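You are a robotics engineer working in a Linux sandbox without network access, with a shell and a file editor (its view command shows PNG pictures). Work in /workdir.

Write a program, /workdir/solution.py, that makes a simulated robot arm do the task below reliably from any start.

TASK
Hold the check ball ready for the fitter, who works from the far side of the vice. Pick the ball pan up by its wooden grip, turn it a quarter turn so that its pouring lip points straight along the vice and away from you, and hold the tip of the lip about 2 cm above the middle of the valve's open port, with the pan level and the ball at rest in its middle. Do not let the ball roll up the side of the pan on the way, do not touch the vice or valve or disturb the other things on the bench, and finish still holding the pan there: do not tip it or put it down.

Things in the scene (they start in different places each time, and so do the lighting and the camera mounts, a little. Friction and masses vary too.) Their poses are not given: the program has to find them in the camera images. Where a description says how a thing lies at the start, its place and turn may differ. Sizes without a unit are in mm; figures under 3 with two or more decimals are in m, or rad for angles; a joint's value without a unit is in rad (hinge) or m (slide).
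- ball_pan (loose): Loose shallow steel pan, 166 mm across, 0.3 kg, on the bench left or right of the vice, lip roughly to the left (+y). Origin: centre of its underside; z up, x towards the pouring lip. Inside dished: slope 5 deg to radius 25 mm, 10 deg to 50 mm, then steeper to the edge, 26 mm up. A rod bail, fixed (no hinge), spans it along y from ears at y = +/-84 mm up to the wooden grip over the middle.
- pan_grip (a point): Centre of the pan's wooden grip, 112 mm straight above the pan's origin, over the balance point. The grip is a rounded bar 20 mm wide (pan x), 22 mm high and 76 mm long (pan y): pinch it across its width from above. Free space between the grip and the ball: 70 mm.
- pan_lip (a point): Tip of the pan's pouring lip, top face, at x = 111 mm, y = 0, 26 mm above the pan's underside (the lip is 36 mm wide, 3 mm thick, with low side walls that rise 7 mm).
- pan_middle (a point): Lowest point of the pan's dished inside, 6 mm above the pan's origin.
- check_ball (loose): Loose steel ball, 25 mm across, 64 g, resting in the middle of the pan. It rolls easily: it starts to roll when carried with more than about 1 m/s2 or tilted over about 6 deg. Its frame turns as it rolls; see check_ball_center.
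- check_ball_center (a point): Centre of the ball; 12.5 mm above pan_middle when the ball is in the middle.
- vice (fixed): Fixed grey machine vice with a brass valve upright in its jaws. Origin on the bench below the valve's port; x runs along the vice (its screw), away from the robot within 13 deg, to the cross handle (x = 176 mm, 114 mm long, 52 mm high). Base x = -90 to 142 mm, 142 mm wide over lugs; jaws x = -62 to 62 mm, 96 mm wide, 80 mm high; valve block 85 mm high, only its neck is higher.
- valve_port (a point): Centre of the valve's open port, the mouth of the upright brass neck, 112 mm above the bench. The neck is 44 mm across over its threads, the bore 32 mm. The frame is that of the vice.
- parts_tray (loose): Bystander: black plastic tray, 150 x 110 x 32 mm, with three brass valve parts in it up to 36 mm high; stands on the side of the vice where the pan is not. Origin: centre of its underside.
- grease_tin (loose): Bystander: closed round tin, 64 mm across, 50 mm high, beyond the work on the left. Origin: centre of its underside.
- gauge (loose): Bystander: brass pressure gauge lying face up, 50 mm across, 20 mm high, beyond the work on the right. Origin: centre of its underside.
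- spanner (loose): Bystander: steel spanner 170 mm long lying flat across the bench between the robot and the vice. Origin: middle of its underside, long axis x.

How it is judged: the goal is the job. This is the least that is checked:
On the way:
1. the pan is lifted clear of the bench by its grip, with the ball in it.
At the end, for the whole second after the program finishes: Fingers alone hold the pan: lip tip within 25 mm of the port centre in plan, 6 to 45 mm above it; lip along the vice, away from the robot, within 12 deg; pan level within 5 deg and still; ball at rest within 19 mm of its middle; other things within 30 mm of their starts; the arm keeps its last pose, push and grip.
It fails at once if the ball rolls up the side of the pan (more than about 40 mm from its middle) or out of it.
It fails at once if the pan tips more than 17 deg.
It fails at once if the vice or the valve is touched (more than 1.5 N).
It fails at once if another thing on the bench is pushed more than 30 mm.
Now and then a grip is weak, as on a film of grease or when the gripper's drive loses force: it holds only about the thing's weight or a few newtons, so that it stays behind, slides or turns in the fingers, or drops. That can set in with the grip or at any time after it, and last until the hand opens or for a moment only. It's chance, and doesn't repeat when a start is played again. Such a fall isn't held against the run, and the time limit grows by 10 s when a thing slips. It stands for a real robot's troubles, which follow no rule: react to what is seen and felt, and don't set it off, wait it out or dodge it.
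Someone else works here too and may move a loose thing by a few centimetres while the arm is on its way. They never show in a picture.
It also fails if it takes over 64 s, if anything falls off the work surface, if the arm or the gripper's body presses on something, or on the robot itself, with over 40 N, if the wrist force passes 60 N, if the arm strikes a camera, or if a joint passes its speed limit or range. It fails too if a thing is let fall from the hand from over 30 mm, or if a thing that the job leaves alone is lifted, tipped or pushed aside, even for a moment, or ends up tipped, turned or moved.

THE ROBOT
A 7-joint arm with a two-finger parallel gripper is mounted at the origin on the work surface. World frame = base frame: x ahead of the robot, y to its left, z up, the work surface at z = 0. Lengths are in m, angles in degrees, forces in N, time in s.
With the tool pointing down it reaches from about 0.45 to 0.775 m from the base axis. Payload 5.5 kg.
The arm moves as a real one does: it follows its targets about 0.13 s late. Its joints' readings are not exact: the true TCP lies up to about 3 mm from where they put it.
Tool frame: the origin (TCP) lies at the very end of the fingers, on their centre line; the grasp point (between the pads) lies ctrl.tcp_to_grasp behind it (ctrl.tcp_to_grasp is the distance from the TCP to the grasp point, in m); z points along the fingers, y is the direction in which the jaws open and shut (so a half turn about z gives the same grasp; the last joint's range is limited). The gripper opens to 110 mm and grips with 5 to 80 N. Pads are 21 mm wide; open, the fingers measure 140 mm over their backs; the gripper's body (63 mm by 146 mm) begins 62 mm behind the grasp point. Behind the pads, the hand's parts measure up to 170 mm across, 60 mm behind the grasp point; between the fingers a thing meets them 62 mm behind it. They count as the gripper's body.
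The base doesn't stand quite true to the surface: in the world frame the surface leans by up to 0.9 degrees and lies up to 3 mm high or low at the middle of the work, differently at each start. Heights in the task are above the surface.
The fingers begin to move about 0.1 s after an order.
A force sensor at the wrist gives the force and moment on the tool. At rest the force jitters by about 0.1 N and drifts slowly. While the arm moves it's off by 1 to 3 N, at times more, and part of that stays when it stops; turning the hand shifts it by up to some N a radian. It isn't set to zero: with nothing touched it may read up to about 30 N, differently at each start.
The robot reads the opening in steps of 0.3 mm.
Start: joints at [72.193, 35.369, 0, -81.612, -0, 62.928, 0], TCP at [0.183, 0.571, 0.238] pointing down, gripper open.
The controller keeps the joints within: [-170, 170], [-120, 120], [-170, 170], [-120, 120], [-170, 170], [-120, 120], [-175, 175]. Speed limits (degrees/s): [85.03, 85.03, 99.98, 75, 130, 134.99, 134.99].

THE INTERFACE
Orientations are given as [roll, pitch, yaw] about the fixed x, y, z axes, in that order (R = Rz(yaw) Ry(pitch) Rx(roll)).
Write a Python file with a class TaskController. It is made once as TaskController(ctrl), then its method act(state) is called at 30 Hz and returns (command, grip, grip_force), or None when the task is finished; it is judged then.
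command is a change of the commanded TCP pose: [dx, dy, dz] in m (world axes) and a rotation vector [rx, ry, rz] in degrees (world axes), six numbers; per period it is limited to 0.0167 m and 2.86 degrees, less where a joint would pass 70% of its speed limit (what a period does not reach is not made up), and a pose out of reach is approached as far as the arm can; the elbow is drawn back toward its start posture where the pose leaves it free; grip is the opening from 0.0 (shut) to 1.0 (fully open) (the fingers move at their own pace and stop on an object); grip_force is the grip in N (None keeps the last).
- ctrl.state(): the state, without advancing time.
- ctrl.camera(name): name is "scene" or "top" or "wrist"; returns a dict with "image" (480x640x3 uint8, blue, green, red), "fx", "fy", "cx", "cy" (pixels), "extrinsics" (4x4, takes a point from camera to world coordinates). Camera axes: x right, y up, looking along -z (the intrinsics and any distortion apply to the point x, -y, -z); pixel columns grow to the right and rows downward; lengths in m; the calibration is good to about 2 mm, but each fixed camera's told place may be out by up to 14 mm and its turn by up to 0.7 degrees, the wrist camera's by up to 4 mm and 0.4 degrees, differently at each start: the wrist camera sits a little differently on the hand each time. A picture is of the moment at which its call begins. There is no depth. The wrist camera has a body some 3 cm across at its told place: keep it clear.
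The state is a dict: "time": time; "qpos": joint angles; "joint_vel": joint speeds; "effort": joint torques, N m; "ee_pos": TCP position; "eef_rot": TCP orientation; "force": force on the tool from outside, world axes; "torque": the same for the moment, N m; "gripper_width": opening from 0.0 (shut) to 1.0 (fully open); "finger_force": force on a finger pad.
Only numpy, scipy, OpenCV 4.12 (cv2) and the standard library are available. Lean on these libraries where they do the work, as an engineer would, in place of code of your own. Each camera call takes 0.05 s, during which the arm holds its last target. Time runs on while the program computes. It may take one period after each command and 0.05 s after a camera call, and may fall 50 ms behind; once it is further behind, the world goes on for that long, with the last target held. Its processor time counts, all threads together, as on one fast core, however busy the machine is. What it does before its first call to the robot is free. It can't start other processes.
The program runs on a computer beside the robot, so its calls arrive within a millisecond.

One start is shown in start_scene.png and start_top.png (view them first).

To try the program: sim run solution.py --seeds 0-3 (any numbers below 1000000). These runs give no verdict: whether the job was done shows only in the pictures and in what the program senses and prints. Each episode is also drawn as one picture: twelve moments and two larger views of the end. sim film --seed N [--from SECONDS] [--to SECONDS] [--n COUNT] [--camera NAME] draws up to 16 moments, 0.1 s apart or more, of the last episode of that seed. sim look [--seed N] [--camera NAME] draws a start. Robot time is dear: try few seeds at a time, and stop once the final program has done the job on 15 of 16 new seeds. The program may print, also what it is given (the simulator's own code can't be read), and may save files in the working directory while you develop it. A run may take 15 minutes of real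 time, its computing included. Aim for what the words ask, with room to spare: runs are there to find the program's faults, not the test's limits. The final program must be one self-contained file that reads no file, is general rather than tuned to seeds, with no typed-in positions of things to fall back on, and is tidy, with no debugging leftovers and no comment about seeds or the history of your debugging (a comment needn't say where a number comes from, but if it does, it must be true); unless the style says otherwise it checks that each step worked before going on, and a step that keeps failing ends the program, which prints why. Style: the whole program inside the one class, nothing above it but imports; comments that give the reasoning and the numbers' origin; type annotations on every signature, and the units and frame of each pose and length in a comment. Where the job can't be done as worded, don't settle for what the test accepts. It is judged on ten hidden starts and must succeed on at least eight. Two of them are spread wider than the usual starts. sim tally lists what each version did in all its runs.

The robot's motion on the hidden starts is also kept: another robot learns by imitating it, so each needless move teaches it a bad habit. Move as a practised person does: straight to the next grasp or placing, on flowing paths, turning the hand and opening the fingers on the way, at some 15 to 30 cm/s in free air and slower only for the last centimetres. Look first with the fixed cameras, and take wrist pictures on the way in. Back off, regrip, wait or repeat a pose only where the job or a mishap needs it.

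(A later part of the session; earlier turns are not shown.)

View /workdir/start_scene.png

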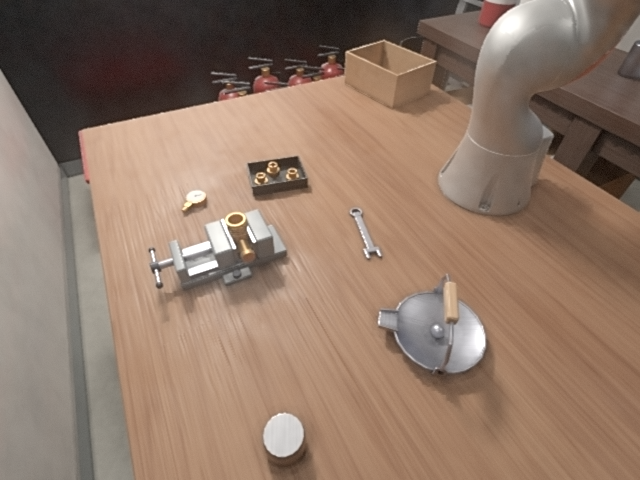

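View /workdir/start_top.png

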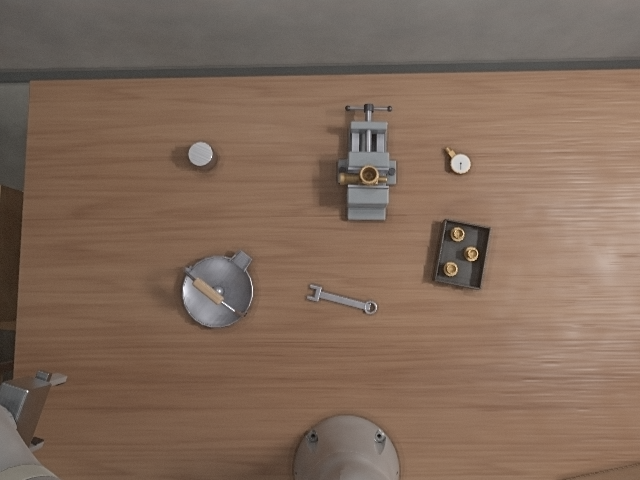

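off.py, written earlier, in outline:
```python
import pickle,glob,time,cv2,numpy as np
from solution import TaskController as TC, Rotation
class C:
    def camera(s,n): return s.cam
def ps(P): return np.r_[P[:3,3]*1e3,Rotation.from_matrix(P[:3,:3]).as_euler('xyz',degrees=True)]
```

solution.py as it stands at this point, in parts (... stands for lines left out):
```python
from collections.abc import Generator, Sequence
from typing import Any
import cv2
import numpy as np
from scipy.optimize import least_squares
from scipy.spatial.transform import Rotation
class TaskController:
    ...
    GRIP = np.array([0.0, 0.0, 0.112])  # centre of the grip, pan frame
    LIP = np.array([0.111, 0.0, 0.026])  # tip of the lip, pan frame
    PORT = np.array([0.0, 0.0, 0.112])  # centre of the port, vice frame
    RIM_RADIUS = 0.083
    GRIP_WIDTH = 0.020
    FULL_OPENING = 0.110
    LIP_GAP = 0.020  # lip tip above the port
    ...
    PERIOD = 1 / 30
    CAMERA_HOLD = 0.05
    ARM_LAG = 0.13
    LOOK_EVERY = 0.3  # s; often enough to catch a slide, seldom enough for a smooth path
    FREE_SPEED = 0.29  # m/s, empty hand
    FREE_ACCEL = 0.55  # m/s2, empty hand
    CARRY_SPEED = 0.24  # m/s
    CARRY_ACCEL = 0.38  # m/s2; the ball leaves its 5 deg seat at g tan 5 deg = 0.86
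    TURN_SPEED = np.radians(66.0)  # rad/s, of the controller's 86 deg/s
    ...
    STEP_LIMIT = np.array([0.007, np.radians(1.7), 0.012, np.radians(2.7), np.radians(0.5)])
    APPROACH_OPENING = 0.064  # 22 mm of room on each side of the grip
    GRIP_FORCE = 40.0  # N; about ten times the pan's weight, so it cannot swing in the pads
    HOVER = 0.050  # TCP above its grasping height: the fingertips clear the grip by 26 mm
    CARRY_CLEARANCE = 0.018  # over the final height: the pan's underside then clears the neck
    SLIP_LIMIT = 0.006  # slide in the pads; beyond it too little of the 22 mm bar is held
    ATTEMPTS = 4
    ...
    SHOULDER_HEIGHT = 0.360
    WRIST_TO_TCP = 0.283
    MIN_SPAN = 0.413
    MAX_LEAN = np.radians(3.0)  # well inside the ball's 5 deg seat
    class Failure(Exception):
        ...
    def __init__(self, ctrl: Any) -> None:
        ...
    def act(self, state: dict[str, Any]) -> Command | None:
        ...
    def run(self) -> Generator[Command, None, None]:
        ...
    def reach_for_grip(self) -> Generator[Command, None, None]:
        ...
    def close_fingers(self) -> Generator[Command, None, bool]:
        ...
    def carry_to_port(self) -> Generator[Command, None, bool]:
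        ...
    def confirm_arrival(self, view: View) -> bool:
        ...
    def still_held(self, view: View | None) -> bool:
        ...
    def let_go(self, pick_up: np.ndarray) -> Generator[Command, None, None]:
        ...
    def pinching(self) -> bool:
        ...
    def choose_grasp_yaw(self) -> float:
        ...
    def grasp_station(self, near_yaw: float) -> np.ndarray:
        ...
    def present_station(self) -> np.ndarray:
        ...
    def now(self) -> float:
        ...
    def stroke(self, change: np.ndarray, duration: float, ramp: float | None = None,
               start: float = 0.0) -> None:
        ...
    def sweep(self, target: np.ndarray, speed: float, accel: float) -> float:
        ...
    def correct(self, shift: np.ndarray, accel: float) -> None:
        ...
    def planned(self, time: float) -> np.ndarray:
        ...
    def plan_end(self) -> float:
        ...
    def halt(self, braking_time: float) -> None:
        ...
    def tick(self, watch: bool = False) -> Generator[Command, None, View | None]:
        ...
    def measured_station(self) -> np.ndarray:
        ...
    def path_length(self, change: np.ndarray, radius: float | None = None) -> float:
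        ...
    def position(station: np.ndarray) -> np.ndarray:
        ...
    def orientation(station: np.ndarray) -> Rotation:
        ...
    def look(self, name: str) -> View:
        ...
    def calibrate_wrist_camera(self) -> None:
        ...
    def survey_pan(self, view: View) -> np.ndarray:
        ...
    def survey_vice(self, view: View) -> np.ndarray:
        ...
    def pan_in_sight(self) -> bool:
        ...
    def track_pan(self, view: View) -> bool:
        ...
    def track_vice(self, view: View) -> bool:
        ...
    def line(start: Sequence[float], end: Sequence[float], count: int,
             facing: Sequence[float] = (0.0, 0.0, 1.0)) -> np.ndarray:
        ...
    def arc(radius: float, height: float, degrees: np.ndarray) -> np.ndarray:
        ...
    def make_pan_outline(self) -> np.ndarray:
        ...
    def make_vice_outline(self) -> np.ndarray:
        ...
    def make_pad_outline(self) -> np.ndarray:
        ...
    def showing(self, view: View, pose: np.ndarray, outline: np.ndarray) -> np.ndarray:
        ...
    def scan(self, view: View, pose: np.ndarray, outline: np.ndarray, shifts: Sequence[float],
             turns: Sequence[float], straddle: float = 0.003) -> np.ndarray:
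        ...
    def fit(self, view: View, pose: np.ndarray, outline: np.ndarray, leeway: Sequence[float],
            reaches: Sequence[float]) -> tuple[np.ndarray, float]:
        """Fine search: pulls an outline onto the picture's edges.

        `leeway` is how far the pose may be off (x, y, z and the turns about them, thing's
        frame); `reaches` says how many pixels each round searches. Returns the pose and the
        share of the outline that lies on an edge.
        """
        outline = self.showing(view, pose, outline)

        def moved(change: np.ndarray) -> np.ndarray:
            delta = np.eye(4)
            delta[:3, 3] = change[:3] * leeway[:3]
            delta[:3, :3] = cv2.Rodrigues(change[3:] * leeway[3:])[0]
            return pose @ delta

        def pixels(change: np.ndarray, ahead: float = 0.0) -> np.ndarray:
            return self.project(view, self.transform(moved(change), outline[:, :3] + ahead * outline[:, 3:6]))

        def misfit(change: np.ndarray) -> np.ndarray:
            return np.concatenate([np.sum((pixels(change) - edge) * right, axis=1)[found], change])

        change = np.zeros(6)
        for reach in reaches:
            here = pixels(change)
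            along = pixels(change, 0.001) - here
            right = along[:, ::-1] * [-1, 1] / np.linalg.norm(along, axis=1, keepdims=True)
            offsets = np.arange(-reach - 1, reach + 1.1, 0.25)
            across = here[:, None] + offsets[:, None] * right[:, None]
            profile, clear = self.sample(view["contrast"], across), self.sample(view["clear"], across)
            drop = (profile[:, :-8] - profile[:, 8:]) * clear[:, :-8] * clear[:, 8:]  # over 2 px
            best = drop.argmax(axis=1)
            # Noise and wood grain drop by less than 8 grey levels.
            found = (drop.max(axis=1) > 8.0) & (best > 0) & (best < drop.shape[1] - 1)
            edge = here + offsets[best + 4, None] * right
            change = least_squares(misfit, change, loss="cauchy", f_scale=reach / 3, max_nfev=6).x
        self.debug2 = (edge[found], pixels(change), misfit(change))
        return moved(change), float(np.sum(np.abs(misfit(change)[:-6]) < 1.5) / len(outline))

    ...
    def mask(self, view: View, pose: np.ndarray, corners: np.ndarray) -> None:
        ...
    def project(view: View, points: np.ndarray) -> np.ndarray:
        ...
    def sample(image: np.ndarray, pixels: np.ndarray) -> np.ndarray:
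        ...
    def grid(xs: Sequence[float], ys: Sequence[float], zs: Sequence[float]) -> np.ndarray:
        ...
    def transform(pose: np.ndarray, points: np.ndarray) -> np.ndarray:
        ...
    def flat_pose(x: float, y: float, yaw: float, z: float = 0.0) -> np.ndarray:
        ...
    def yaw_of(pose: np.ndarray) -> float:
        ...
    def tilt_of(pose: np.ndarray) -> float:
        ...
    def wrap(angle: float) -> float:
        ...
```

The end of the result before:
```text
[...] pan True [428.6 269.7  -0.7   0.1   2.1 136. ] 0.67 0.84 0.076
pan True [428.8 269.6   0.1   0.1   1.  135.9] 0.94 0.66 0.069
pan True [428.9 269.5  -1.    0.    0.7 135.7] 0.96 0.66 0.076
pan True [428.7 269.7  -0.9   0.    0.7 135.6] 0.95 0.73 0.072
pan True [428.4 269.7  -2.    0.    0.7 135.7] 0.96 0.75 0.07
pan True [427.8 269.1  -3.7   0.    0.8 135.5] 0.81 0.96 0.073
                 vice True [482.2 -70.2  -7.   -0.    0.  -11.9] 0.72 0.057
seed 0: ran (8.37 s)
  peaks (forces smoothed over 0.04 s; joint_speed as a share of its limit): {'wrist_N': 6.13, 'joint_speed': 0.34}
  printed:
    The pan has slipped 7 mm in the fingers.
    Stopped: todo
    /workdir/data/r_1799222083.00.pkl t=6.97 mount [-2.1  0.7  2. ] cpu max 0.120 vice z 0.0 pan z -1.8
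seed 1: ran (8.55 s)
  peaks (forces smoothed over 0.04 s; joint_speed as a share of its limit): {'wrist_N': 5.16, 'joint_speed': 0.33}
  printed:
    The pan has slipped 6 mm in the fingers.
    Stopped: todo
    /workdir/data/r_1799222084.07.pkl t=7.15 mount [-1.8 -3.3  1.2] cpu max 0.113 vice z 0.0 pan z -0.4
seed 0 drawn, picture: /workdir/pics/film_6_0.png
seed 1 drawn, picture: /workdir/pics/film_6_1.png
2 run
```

```bash
cd /workdir; cat > ana.py <<'E'
import sys
from off import *
def load(k): return pickle.load(open(sorted(glob.glob('data/r_*'))[k],'rb'))
def trace(d,t0=0,t1=99,ev=1):
    L=d['log']
    for i in range(1,len(L),ev):
        st,sent,goal,op,pan,vice,held=L[i]
        if t0<=st['time']<=t1:
            v=(st['ee_pos']-L[i-1][0]['ee_pos'])/(st['time']-L[i-1][0]['time'])
            print('%.2f'%st['time'],st['ee_pos']*1e3,'v',(v*1e3).round(),'yaw %.1f'%st['eef_rot'][2],'F',st['force']-L[0][0]['force'],'ff %.1f w %.1f'%(st['finger_force'],st['gripper_width']*110),'pan',ps(pan),'held',ps(held))
if __name__=='__main__':
    trace(load(int(sys.argv[1])),*map(float,sys.argv[2:4]),*map(int,sys.argv[4:]))
E
python3 ana.py 0 3.5 99 2;python3 ana.py 1 6 99; python3 - <<'E'
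from ana import *
o=[]
for k in (0,1): o+=[p[2]['image'] for p in load(k)['pics'][-3:]]
cv2.imwrite('m.png',np.vstack([np.hstack(o[i:i+3]) for i in (0,3)]))
E
```

View /workdir/m.png

```text
3.53 [572.5 -85.6 237.5] v [ -46. -276.    0.] yaw -166.2 F [ 2.  -0.5 -1.5] ff 0.0 w 63.9 pan [ 483.  -307.3    0.    -0.    -0.    86.5] held [0. 0. 0. 0. 0. 0.]
3.60 [ 568.9 -103.9  237.5] v [ -55. -274.    0.] yaw -167.5 F [ 0.2 -0.4 -1.3] ff 0.0 w 63.9 pan [ 483.  -307.3    0.    -0.    -0.    86.5] held [0. 0. 0. 0. 0. 0.]
3.67 [ 564.8 -122.1  237.5] v [ -64. -271.    0.] yaw -168.9 F [ 0.5 -0.8 -0.4] ff 0.0 w 63.9 pan [ 483.  -307.3    0.    -0.    -0.    86.5] held [0. 0. 0. 0. 0. 0.]
3.73 [ 560.1 -140.1  237.5] v [ -73. -270.    0.] yaw -170.2 F [ 0.9 -0.8  0.2] ff 0.0 w 63.9 pan [ 483.  -307.3    0.    -0.    -0.    86.5] held [0. 0. 0. 0. 0. 0.]
3.80 [ 554.9 -157.9  237.5] v [ -81. -267.    0.] yaw -171.5 F [ 1.6 -1.2  0.7] ff 0.0 w 63.9 pan [ 483.  -307.3    0.    -0.    -0.    86.5] held [0. 0. 0. 0. 0. 0.]
3.87 [ 549.  -175.5  237.5] v [ -90. -263.    0.] yaw -172.9 F [ 1.9 -0.4 -0.4] ff 0.0 w 63.9 pan [ 483.  -307.3    0.    -0.    -0.    86.5] held [0. 0. 0. 0. 0. 0.]
3.93 [ 542.6 -193.   237.5] v [ -98. -261.   -0.] yaw -174.2 F [ 0.3 -0.1 -1. ] ff 0.0 w 63.9 pan [ 483.  -307.3    0.    -0.    -0.    86.5] held [0. 0. 0. 0. 0. 0.]
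4.05 [ 529.7 -223.8  237.1] v [-114. -266.   -5.] yaw -176.6 F [-1.2 -6.1  0.3] ff 0.0 w 63.9 pan [ 480.4 -302.9    1.1    0.1   -1.    88.3] held [0. 0. 0. 0. 0. 0.]
4.12 [ 523.  -238.2  236.1] v [-105. -219.  -20.] yaw -177.7 F [ 2.  -1.1  0.9] ff 0.0 w 63.9 pan [ 480.4 -302.9    1.1    0.1   -1.    88.3] held [0. 0. 0. 0. 0. 0.]
4.18 [ 515.2 -253.   233.7] v [-119. -218.  -43.] yaw -178.8 F [ 1.1 -3.3  0.7] ff 0.0 w 63.9 pan [ 480.4 -302.9    1.1    0.1   -1.    88.3] held [0. 0. 0. 0. 0. 0.]
4.25 [ 507.5 -266.   229.8] v [-114. -185.  -65.] yaw -179.6 F [ 0.7 -2.8  1.6] ff 0.0 w 63.9 pan [ 480.4 -302.9    1.1    0.1   -1.    88.3] held [0. 0. 0. 0. 0. 0.]
4.37 [ 495.  -283.9  218.2] v [-105. -147. -108.] yaw 179.7 F [-2.4 -3.3 -2.4] ff 0.0 w 63.9 pan [ 479.8 -303.6    1.1    0.    -0.7   88.2] held [0. 0. 0. 0. 0. 0.]
4.43 [ 490.3 -290.7  210.5] v [ -66.  -99. -128.] yaw 179.3 F [-0.1 -1.2  1.3] ff 0.0 w 63.9 pan [ 479.8 -303.6    1.1    0.    -0.7   88.2] held [0. 0. 0. 0. 0. 0.]
4.50 [ 486.4 -296.4  200.4] v [ -55.  -79. -155.] yaw 178.9 F [ 0.2 -1.6 -0.3] ff 0.0 w 63.9 pan [ 479.8 -303.6    1.1    0.    -0.7   88.2] held [0. 0. 0. 0. 0. 0.]
4.57 [ 483.7 -300.4  190. ] v [ -37.  -54. -156.] yaw 178.6 F [ 0.8 -1.3 -0.7] ff 0.0 w 63.9 pan [ 479.8 -303.6    1.1    0.    -0.7   88.2] held [0. 0. 0. 0. 0. 0.]
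4.68 [ 481.2 -303.9  171.6] v [ -18.  -25. -159.] yaw 178.3 F [-0.3 -2.4 -2.3] ff 0.0 w 63.9 pan [ 479.3 -304.2    0.6    0.1   -0.8   87.9] held [0. 0. 0. 0. 0. 0.]
4.75 [ 480.8 -304.6  162.8] v [  -2.  -10. -138.] yaw 178.3 F [ 0.3 -2.   1.3] ff 0.0 w 63.9 pan [ 479.3 -304.2    0.6    0.1   -0.8   87.9] held [0. 0. 0. 0. 0. 0.]
4.82 [ 480.5 -304.9  153. ] v [  -4.   -3. -147.] yaw 178.2 F [ 0.9 -1.  -0.5] ff 0.0 w 63.9 pan [ 479.3 -304.2    0.6    0.1   -0.8   87.9] held [0. 0. 0. 0. 0. 0.]
4.88 [ 480.2 -305.2  143.4] v [  -5.   -4. -144.] yaw 178.2 F [ 1.2 -1.5  0.3] ff 0.0 w 63.9 pan [ 479.3 -304.2    0.6    0.1   -0.8   87.9] held [0. 0. 0. 0. 0. 0.]
5.00 [ 479.6 -305.6  127.1] v [  -6.   -3. -139.] yaw 178.0 F [ 0.9 -1.2 -2.5] ff 0.0 w 63.9 pan [ 478.9 -304.3   -1.3    2.    -1.    88.3] held [0. 0. 0. 0. 0. 0.]
5.07 [ 479.5 -305.7  119.8] v [  -0.   -3. -110.] yaw 177.9 F [ 1.  -1.5 -1. ] ff 0.0 w 63.9 pan [ 478.9 -304.3   -1.3    2.    -1.    88.3] held [0. 0. 0. 0. 0. 0.]
5.13 [ 479.6 -305.8  112.8] v [   3.   -1. -103.] yaw 177.9 F [-0.5 -1.1 -1.7] ff 0.0 w 63.9 pan [ 478.9 -304.3   -1.3    2.    -1.    88.3] held [0. 0. 0. 0. 0. 0.]
5.20 [ 480.2 -305.9  106.9] v [ 11.  -2. -82.] yaw 178.0 F [ 0.5 -1.6 -1.2] ff 0.0 w 63.9 pan [ 478.9 -304.3   -1.3    2.    -1.    88.3] held [0. 0. 0. 0. 0. 0.]
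5.32 [ 481.9 -306.2  100.4] v [ 14.  -3. -50.] yaw 178.2 F [ 1.2 -0.9 -1.5] ff 0.0 w 63.9 pan [ 479.2 -304.5   -2.     2.7   -1.1   88.9] held [0. 0. 0. 0. 0. 0.]
5.38 [ 482.4 -306.3   98.9] v [  7.  -1. -18.] yaw 178.3 F [ 0.8 -0.6 -0.4] ff 0.0 w 63.9 pan [ 479.2 -304.5   -2.     2.7   -1.1   88.9] held [0. 0. 0. 0. 0. 0.]
5.45 [ 482.8 -306.4   98.3] v [ 5. -1. -7.] yaw 178.4 F [ 0.6 -0.8  0. ] ff 0.0 w 63.9 pan [ 479.2 -304.5   -2.     2.7   -1.1   88.9] held [0. 0. 0. 0. 0. 0.]
5.52 [ 483.2 -306.5   98. ] v [ 7. -2. -5.] yaw 178.5 F [ 0.4 -1.1  0.2] ff 0.0 w 63.9 pan [ 479.2 -304.5   -2.     2.7   -1.1   88.9] held [0. 0. 0. 0. 0. 0.]
5.63 [ 484.1 -306.7   97.6] v [ 7. -2. -3.] yaw 178.8 F [ 0.6 -0.7 -0. ] ff 0.0 w 63.9 pan [ 479.2 -304.6   -1.8    2.5   -1.    88.8] held [0. 0. 0. 0. 0. 0.]
5.70 [ 484.4 -306.8   97.5] v [ 3. -1. -1.] yaw 178.9 F [ 0.7 -0.9 -0. ] ff 0.0 w 63.9 pan [ 479.2 -304.6   -1.8    2.5   -1.    88.8] held [0. 0. 0. 0. 0. 0.]
5.77 [ 484.5 -306.8   97.4] v [ 2. -0. -1.] yaw 178.9 F [ 0.8 -0.9 -0.1] ff 0.0 w 62.1 pan [ 479.2 -304.6   -1.8    2.5   -1.    88.8] held [0. 0. 0. 0. 0. 0.]
5.83 [ 484.5 -306.8   97.4] v [ 0. -0. -0.] yaw 178.9 F [ 0.7 -0.9 -0.1] ff 0.0 w 55.5 pan [ 479.2 -304.6   -1.8    2.5   -1.    88.8] held [0. 0. 0. 0. 0. 0.]
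5.90 [ 484.5 -306.8   97.4] v [ 0. -0. -0.] yaw 178.9 F [ 0.7 -0.8  0. ] ff 0.0 w 48.0 pan [ 479.2 -304.6   -1.8    2.5   -1.    88.8] held [0. 0. 0. 0. 0. 0.]
5.97 [ 484.5 -306.8   97.4] v [-0.  0. -0.] yaw 178.9 F [ 0.7 -0.9  0.1] ff 0.0 w 40.0 pan [ 479.2 -304.6   -1.8    2.5   -1.    88.8] held [0. 0. 0. 0. 0. 0.]
6.03 [ 484.5 -306.8   97.4] v [ 0. -0.  0.] yaw 178.9 F [ 0.8 -0.8 -0.1] ff 0.0 w 31.9 pan [ 479.2 -304.6   -1.8    2.5   -1.    88.8] held [0. 0. 0. 0. 0. 0.]
6.10 [ 484.5 -306.8   97.4] v [ 0. -0.  0.] yaw 178.9 F [ 0.7 -0.7  0.1] ff 0.0 w 24.2 pan [ 479.2 -304.6   -1.8    2.5   -1.    88.8] held [0. 0. 0. 0. 0. 0.]
6.17 [ 484.5 -306.8   97.4] v [1. 1. 1.] yaw 178.9 F [ 0.6 -1.   0.7] ff 39.6 w 19.9 pan [ 479.2 -304.6   -1.8    2.5   -1.    88.8] held [   5.5    2.1   99.2 -177.4    1.    90.2]
6.28 [ 484.5 -306.8   97.4] v [-0.  0. -0.] yaw 178.9 F [ 0.6 -0.7  0.6] ff 39.6 w 19.9 pan [ 479.2 -304.6   -1.8    2.5   -1.    88.8] held [   5.5    2.1   99.2 -177.4    1.    90.2]
6.35 [ 484.5 -306.8   97.4] v [-1.  1.  1.] yaw 178.9 F [ 0.8 -0.3 -1.9] ff 39.7 w 19.9 pan [ 479.2 -304.6   -1.8    2.5   -1.    88.8] held [   5.5    2.1   99.2 -177.4    1.    90.2]
6.42 [ 484.4 -306.8   97.8] v [-1. -0.  7.] yaw 178.9 F [ 0.5 -0.7 -4.8] ff 39.6 w 19.9 pan [ 479.2 -304.6   -1.8    2.5   -1.    88.8] held [   5.5    2.1   99.2 -177.4    1.    90.2]
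6.48 [ 484.4 -306.7   99. ] v [-1.  0. 23.] yaw 178.9 F [ 0.4 -0.9 -4.8] ff 39.6 w 19.9 pan [ 479.2 -304.6   -1.8    2.5   -1.    88.8] held [   5.5    2.1   99.2 -177.4    1.    90.2]
6.55 [ 484.4 -306.7  101.6] v [-0.  0. 44.] yaw 178.9 F [ 0.1 -1.3 -5.2] ff 39.6 w 19.9 pan [ 479.2 -304.6   -1.8    2.5   -1.    88.8] held [   5.5    2.1   99.2 -177.4    1.    90.2]
6.62 [ 484.4 -306.7  105.7] v [-0.  0. 69.] yaw 178.9 F [ 0.6 -0.6 -5.2] ff 39.6 w 19.9 pan [ 479.2 -304.6   -1.8    2.5   -1.    88.8] held [   5.5    2.1   99.2 -177.4    1.    90.2]
6.73 [ 484.4 -306.8  118. ] v [  1.  -1. 114.] yaw 178.9 F [ 0.9 -1.4 -1.6] ff 39.6 w 19.9 pan [ 479.2 -304.6   -1.8    2.5   -1.    88.8] held [   5.3    1.5   99.6 -179.2    1.    89.6]
6.80 [ 484.4 -306.8  126.2] v [ -3.   2. 135.] yaw 178.9 F [ 0.2 -1.1 -6.1] ff 39.6 w 19.9 pan [ 479.2 -304.6   -1.8    2.5   -1.    88.8] held [   5.3    1.5   99.6 -179.2    1.    89.6]
6.87 [ 484.5 -306.6  137. ] v [  4.   4. 168.] yaw 178.9 F [ 0.9 -0.8 -3.5] ff 39.6 w 19.9 pan [ 479.2 -304.6   -1.8    2.5   -1.    88.8] held [   5.3    1.5   99.6 -179.2    1.    89.6]
6.93 [ 484.8 -306.2  148.9] v [  5.   7. 181.] yaw 178.7 F [ 0.5 -1.  -3.6] ff 39.6 w 19.9 pan [ 479.2 -304.6   -1.8    2.5   -1.    88.8] held [   5.3    1.5   99.6 -179.2    1.    89.6]
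6.02 [ 548.6 -296.9   98.8] v [-0.  0.  0.] yaw 153.1 F [-1.   0.4  0.1] ff 0.0 w 59.0 pan [ 547.5 -296.3   -0.4   -0.2    0.1 -116.8] held [0. 0. 0. 0. 0. 0.]
6.05 [ 548.6 -296.9   98.8] v [-0.  0. -0.] yaw 153.1 F [-1.   0.4  0.1] ff 0.0 w 55.5 pan [ 547.5 -296.3   -0.4   -0.2    0.1 -116.8] held [0. 0. 0. 0. 0. 0.]
6.08 [ 548.6 -296.9   98.8] v [-0.  0.  0.] yaw 153.1 F [-1.   0.2  0.2] ff 0.0 w 51.8 pan [ 547.5 -296.3   -0.4   -0.2    0.1 -116.8] held [0. 0. 0. 0. 0. 0.]
6.12 [ 548.5 -296.9   98.8] v [-0.  0. -0.] yaw 153.1 F [-1.   0.4  0.2] ff 0.0 w 48.0 pan [ 547.5 -296.3   -0.4   -0.2    0.1 -116.8] held [0. 0. 0. 0. 0. 0.]
6.15 [ 548.5 -296.9   98.8] v [-0. -0.  0.] yaw 153.1 F [-1.1  0.3  0.2] ff 0.0 w 44.0 pan [ 547.5 -296.3   -0.4   -0.2    0.1 -116.8] held [0. 0. 0. 0. 0. 0.]
6.18 [ 548.5 -296.9   98.8] v [0. 0. 0.] yaw 153.1 F [-1.   0.3  0.2] ff 0.0 w 40.0 pan [ 547.5 -296.3   -0.4   -0.2    0.1 -116.8] held [0. 0. 0. 0. 0. 0.]
6.22 [ 548.5 -296.9   98.8] v [-0.  0. -0.] yaw 153.1 F [-1.   0.3  0.1] ff 0.0 w 36.0 pan [ 547.5 -296.3   -0.4   -0.2    0.1 -116.8] held [0. 0. 0. 0. 0. 0.]
6.25 [ 548.5 -296.9   98.8] v [-0. -0.  0.] yaw 153.1 F [-1.   0.4  0.2] ff 0.0 w 31.9 pan [ 547.5 -296.3   -0.4   -0.2    0.1 -116.8] held [0. 0. 0. 0. 0. 0.]
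6.28 [ 548.5 -296.9   98.8] v [-0.  0. -0.] yaw 153.1 F [-1.   0.3  0.1] ff 0.0 w 27.9 pan [ 547.5 -296.3   -0.4   -0.2    0.1 -116.8] held [0. 0. 0. 0. 0. 0.]
6.32 [ 548.5 -296.9   98.8] v [0. 0. 0.] yaw 153.1 F [-1.1  0.2  0. ] ff 0.0 w 24.2 pan [ 547.5 -296.3   -0.4   -0.2    0.1 -116.8] held [0. 0. 0. 0. 0. 0.]
6.35 [ 548.5 -296.9   98.8] v [-0.  0. -0.] yaw 153.1 F [-1.   0.2  0.1] ff 0.0 w 20.1 pan [ 547.5 -296.3   -0.4   -0.2    0.1 -116.8] held [0. 0. 0. 0. 0. 0.]
6.38 [ 548.5 -297.    98.8] v [-0. -1.  1.] yaw 153.1 F [-1.5  0.1  0.9] ff 40.0 w 19.9 pan [ 547.5 -296.3   -0.4   -0.2    0.1 -116.8] held [  1.3   0.1  99.2 179.7  -0.1 -90.1]
6.47 [ 548.5 -297.    98.8] v [-0. -0.  0.] yaw 153.1 F [-1.3  0.2  0.9] ff 40.0 w 19.9 pan [ 547.5 -296.3   -0.4   -0.2    0.1 -116.8] held [  1.3   0.1  99.2 179.7  -0.1 -90.1]
6.50 [ 548.5 -297.    98.8] v [ 0.  0. -0.] yaw 153.1 F [-1.3  0.1  0.9] ff 40.0 w 19.9 pan [ 547.5 -296.3   -0.4   -0.2    0.1 -116.8] held [  1.3   0.1  99.2 179.7  -0.1 -90.1]
6.53 [ 548.5 -297.    98.8] v [-0.  0.  0.] yaw 153.1 F [-1.3 -0.1 -0.1] ff 40.0 w 19.9 pan [ 547.5 -296.3   -0.4   -0.2    0.1 -116.8] held [  1.3   0.1  99.2 179.7  -0.1 -90.1]
6.57 [ 548.5 -297.    98.9] v [-1.  0.  1.] yaw 153.1 F [-1.1 -0.  -1.5] ff 40.0 w 19.9 pan [ 547.5 -296.3   -0.4   -0.2    0.1 -116.8] held [  1.3   0.1  99.2 179.7  -0.1 -90.1]
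6.60 [ 548.5 -296.9   99. ] v [-1.  1.  3.] yaw 153.1 F [-1.   0.5 -3.5] ff 40.0 w 19.9 pan [ 547.5 -296.3   -0.4   -0.2    0.1 -116.8] held [  1.3   0.1  99.2 179.7  -0.1 -90.1]
6.63 [ 548.4 -296.9   99.2] v [-1.  1.  7.] yaw 153.1 F [-1.   0.3 -3.5] ff 40.0 w 19.9 pan [ 547.5 -296.3   -0.4   -0.2    0.1 -116.8] held [  1.3   0.1  99.2 179.7  -0.1 -90.1]
6.67 [ 548.4 -296.9   99.7] v [-1.  1. 14.] yaw 153.1 F [-1.2  0.1 -3.4] ff 40.0 w 19.9 pan [ 547.5 -296.3   -0.4   -0.2    0.1 -116.8] held [  1.3   0.1  99.2 179.7  -0.1 -90.1]
6.70 [ 548.4 -296.9  100.5] v [-1.  0. 23.] yaw 153.1 F [-1.6 -0.3 -3.6] ff 40.0 w 19.9 pan [ 547.5 -296.3   -0.4   -0.2    0.1 -116.8] held [  1.3   0.1  99.2 179.7  -0.1 -90.1]
6.73 [ 548.4 -296.8  101.5] v [-0.  1. 33.] yaw 153.1 F [-1.2 -0.3 -3.6] ff 40.0 w 19.9 pan [ 547.5 -296.3   -0.4   -0.2    0.1 -116.8] held [  1.3   0.1  99.2 179.7  -0.1 -90.1]
6.77 [ 548.4 -296.8  103. ] v [-0. -0. 44.] yaw 153.1 F [-1.1  0.  -3.9] ff 40.0 w 19.9 pan [ 547.5 -296.3   -0.4   -0.2    0.1 -116.8] held [  1.3   0.1  99.2 179.7  -0.1 -90.1]
6.80 [ 548.4 -296.8  104.9] v [-0.  0. 56.] yaw 153.1 F [-1.4  0.7 -5.1] ff 40.0 w 19.9 pan [ 547.5 -296.3   -0.4   -0.2    0.1 -116.8] held [  1.3   0.1  99.2 179.7  -0.1 -90.1]
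6.83 [ 548.4 -296.8  107.2] v [-0.  0. 70.] yaw 153.1 F [-1.1  0.6 -5.6] ff 40.0 w 19.9 pan [ 547.5 -296.3   -0.4   -0.2    0.1 -116.8] held [   2.9    0.5   99.9 -178.2    0.5  -91.7]
6.92 [ 548.4 -296.9  115.6] v [  1.  -1. 100.] yaw 153.1 F [-1.5  0.5 -1.6] ff 40.0 w 19.9 pan [ 547.5 -296.3   -0.4   -0.2    0.1 -116.8] held [   2.9    0.5   99.9 -178.2    0.5  -91.7]
6.95 [ 548.5 -296.9  118.9] v [ 1. -1. 99.] yaw 153.1 F [-1.9  0.5 -5.8] ff 40.0 w 19.9 pan [ 547.5 -296.3   -0.4   -0.2    0.1 -116.8] held [   2.9    0.5   99.9 -178.2    0.5  -91.7]
6.98 [ 548.4 -296.8  123. ] v [ -3.   2. 123.] yaw 153.1 F [-1.4  0.2 -5.1] ff 40.0 w 19.9 pan [ 547.5 -296.3   -0.4   -0.2    0.1 -116.8] held [   2.9    0.5   99.9 -178.2    0.5  -91.7]
7.02 [ 548.4 -296.8  127.8] v [ -0.   1. 145.] yaw 153.2 F [-1.2 -0.  -4.4] ff 40.0 w 19.9 pan [ 547.5 -296.3   -0.4   -0.2    0.1 -116.8] held [   2.9    0.5   99.9 -178.2    0.5  -91.7]
7.05 [ 548.4 -296.7  133.1] v [  1.   2. 159.] yaw 153.2 F [-0.3  0.2 -4.4] ff 40.0 w 19.9 pan [ 547.5 -296.3   -0.4   -0.2    0.1 -116.8] held [   2.9    0.5   99.9 -178.2    0.5  -91.7]
7.08 [ 548.5 -296.6  138.8] v [  1.   5. 169.] yaw 153.2 F [-1.1  0.2 -3.4] ff 40.0 w 19.9 pan [ 547.5 -296.3   -0.4   -0.2    0.1 -116.8] held [   2.9    0.5   99.9 -178.2    0.5  -91.7]
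7.12 [ 548.5 -296.3  144.6] v [  1.   9. 176.] yaw 153.3 F [-1.8  1.4 -3. ] ff 40.0 w 19.9 pan [ 547.5 -296.3   -0.4   -0.2    0.1 -116.8] held [   2.9    0.5   99.9 -178.2    0.5  -91.7]
7.15 [ 548.5 -295.8  150.7] v [  1.  14. 182.] yaw 153.5 F [-1.2  1.2 -3.6] ff 40.0 w 19.9 pan [ 547.5 -296.3   -0.4   -0.2    0.1 -116.8] held [   3.     0.5   99.8 -178.2    0.5  -91.9]
```

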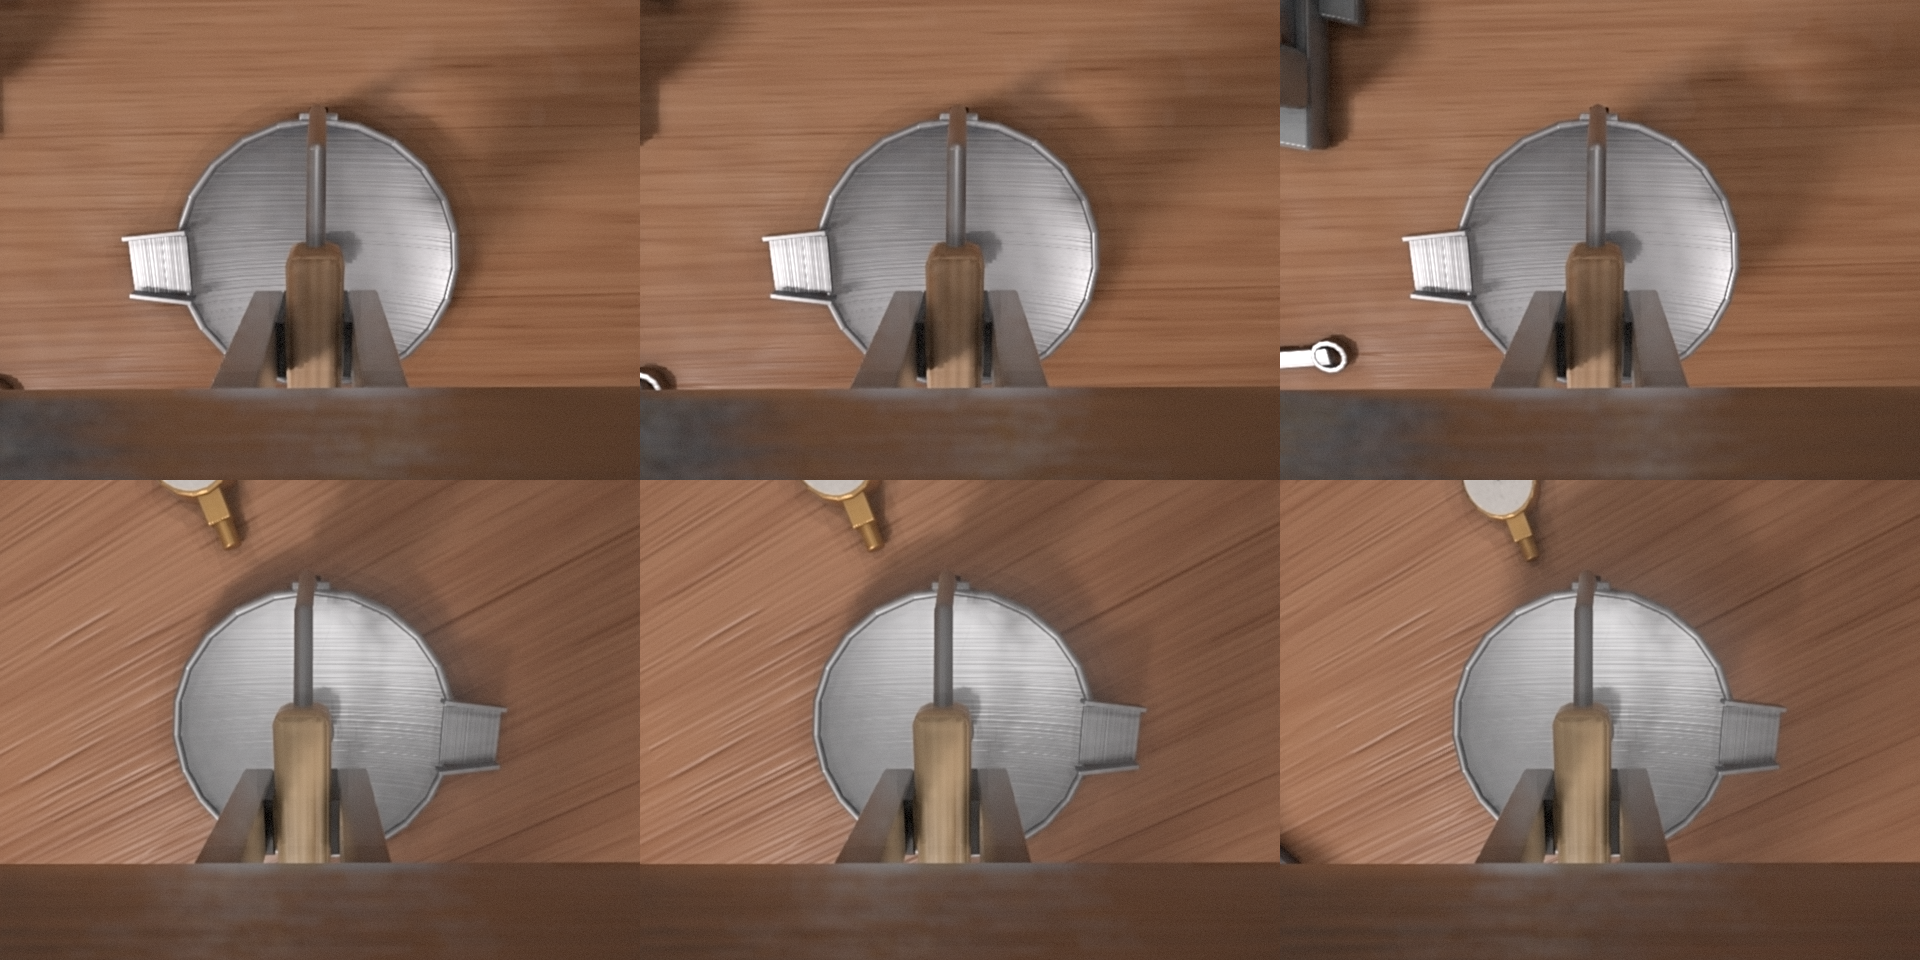

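```bash
cd /workdir; sed -i 's/self.debug2 = (edge\[found\], pixels(change), misfit(change))/self.debug2 = (edge[found], pixels(change), misfit(change), outline[found], right[found])/' solution.py; cat > bundle.py <<'E'
from ana import *
from scipy.optimize import least_squares
np.set_printoptions(precision=2)
c=C(); T=TC(c); seqs=[]
def add(views,pan):
    S=[]
    for v in views:
        T.pan=pan; T.track_pan(v)
        if T.debug[1]>.45: S.append((v,T.debug2[0],T.debug2[3],T.debug2[4]))
    seqs.append((pan,S))
for f,pan in zip(sorted(glob.glob('data/p_*')),((.4797,-.304,1.536),(.4287,.2697,2.368))):
    log,pics=pickle.load(open(f,'rb')); T.state,c.cam=pics[0]; T.calibrate_wrist_camera(); V=[]
    for st,cam in pics[1:-1]:
        T.state,c.cam=st,cam; V.append(T.look('wrist'))
    add(V,T.flat_pose(*pan))
for k in range(len(glob.glob('data/r_*'))):
    d=load(k); T.told_mount=T.mount=d['mount']; V=[]
    for n,st,cam in d['pics'][1:]:
        if st['finger_force']>1: break
        T.state,c.cam=st,cam; V.append(T.look('wrist'))
    add(V,cam['pre']['pan'])
print([len(s[1]) for s in seqs])
def res(x,use):
    g=x[:7]*use; out=[]
    for i,(pan,S) in enumerate(seqs):
        p=x[7+6*i:13+6*i]; D=np.eye(4); D[:3,3]=p[:3]*1e-3; D[:3,:3]=Rotation.from_rotvec(p[3:],degrees=True).as_matrix()
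        for v,e,o,r in S:
            P=o[:,:3].copy(); rad=np.hypot(P[:,0],P[:,1]); rim=abs(rad-T.RIM_RADIUS)<1e-6; grip=P[:,2]>.1; tip=(P[:,0]>.109); wall=~(rim|grip|tip)
            P[rim,:2]*=1+g[0]/83; P[grip,0]*=1+g[1]/10; P[tip,0]+=g[2]*1e-3; P[wall,1]+=np.sign(P[wall,1])*g[3]*1e-3
            u=T.project(v,T.transform(pan@D,P)); cc=[v['cx'],v['cy']]; q=(u-cc)/v['fx']; u=cc+(u-cc)*(1+g[5]*.01*(q**2).sum(1,keepdims=True)+g[6]*.01)
            out.append(((u-e)*r).sum(1)+g[4])
    return np.concatenate(out+[x*1e-3])
for use in ([0]*7,[1,1,1,1,0,0,0],[1,1,1,1,1,0,0],[1,1,1,1,1,1,0],[1,1,1,1,0,1,0],[1]*7):
    r=least_squares(res,np.zeros(7+6*len(seqs)),args=(np.array(use),),loss='cauchy',f_scale=.7)
    print(use,round(r.cost,1),r.x[:7]); print(r.x[7:].reshape(-1,6)[:,2:]+[[s[0][2,3]*1e3,*ps(s[0])[3:5],0] for s in seqs])
E
python3 bundle.py 2>/dev/null
```

```text
[5, 7, 6, 7]
[0, 0, 0, 0, 0, 0, 0] 381.4 [0. 0. 0. 0. 0. 0. 0.]
[[-0.62  2.34 -1.03  0.37]
 [-2.03  1.64  0.96  0.36]
 [-1.74  2.49 -1.07 -0.18]
 [-0.74 -1.75 -0.   -0.16]]
[1, 1, 1, 1, 0, 0, 0] 270.3 [ 0.93  0.01  0.06 -0.59 -0.    0.   -0.  ]
[[-2.35  0.83 -1.2   0.27]
 [-3.7  -0.05  0.81  0.13]
 [-3.07  1.2  -1.21 -0.29]
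 [-2.04 -0.94 -0.19  0.05]]
[1, 1, 1, 1, 1, 0, 0] 268.0 [ 0.49  0.19 -0.36 -0.98  0.45  0.   -0.  ]
[[-2.19  0.75 -1.2   0.25]
 [-3.61 -0.08  0.82  0.13]
 [-2.81  1.17 -1.22 -0.29]
 [-1.79 -1.02 -0.18  0.01]]
[1, 1, 1, 1, 1, 1, 0] 266.6 [ 0.61  0.18 -0.27 -0.89  0.36  0.84  0.  ]
[[-2.6   0.81 -1.2   0.26]
 [-4.18  0.07  0.79  0.13]
 [-3.27  1.23 -1.21 -0.27]
 [-2.27 -1.07 -0.18 -0.  ]]
[1, 1, 1, 1, 0, 1, 0] 267.9 [ 0.96  0.04  0.07 -0.58 -0.    1.04 -0.  ]
[[-2.82  0.88 -1.2   0.28]
 [-4.38  0.13  0.77  0.13]
 [-3.58  1.26 -1.19 -0.27]
 [-2.58 -1.04 -0.19  0.02]]
[1, 1, 1, 1, 1, 1, 1] 264.6 [ 0.7   0.11 -0.14 -0.74  0.14  0.52  0.69]
[[-4.33  0.89 -1.2   0.29]
 [-5.92  0.13  0.77  0.14]
 [-4.75  1.21 -1.22 -0.28]
 [-3.67 -1.02 -0.18  0.  ]]
```

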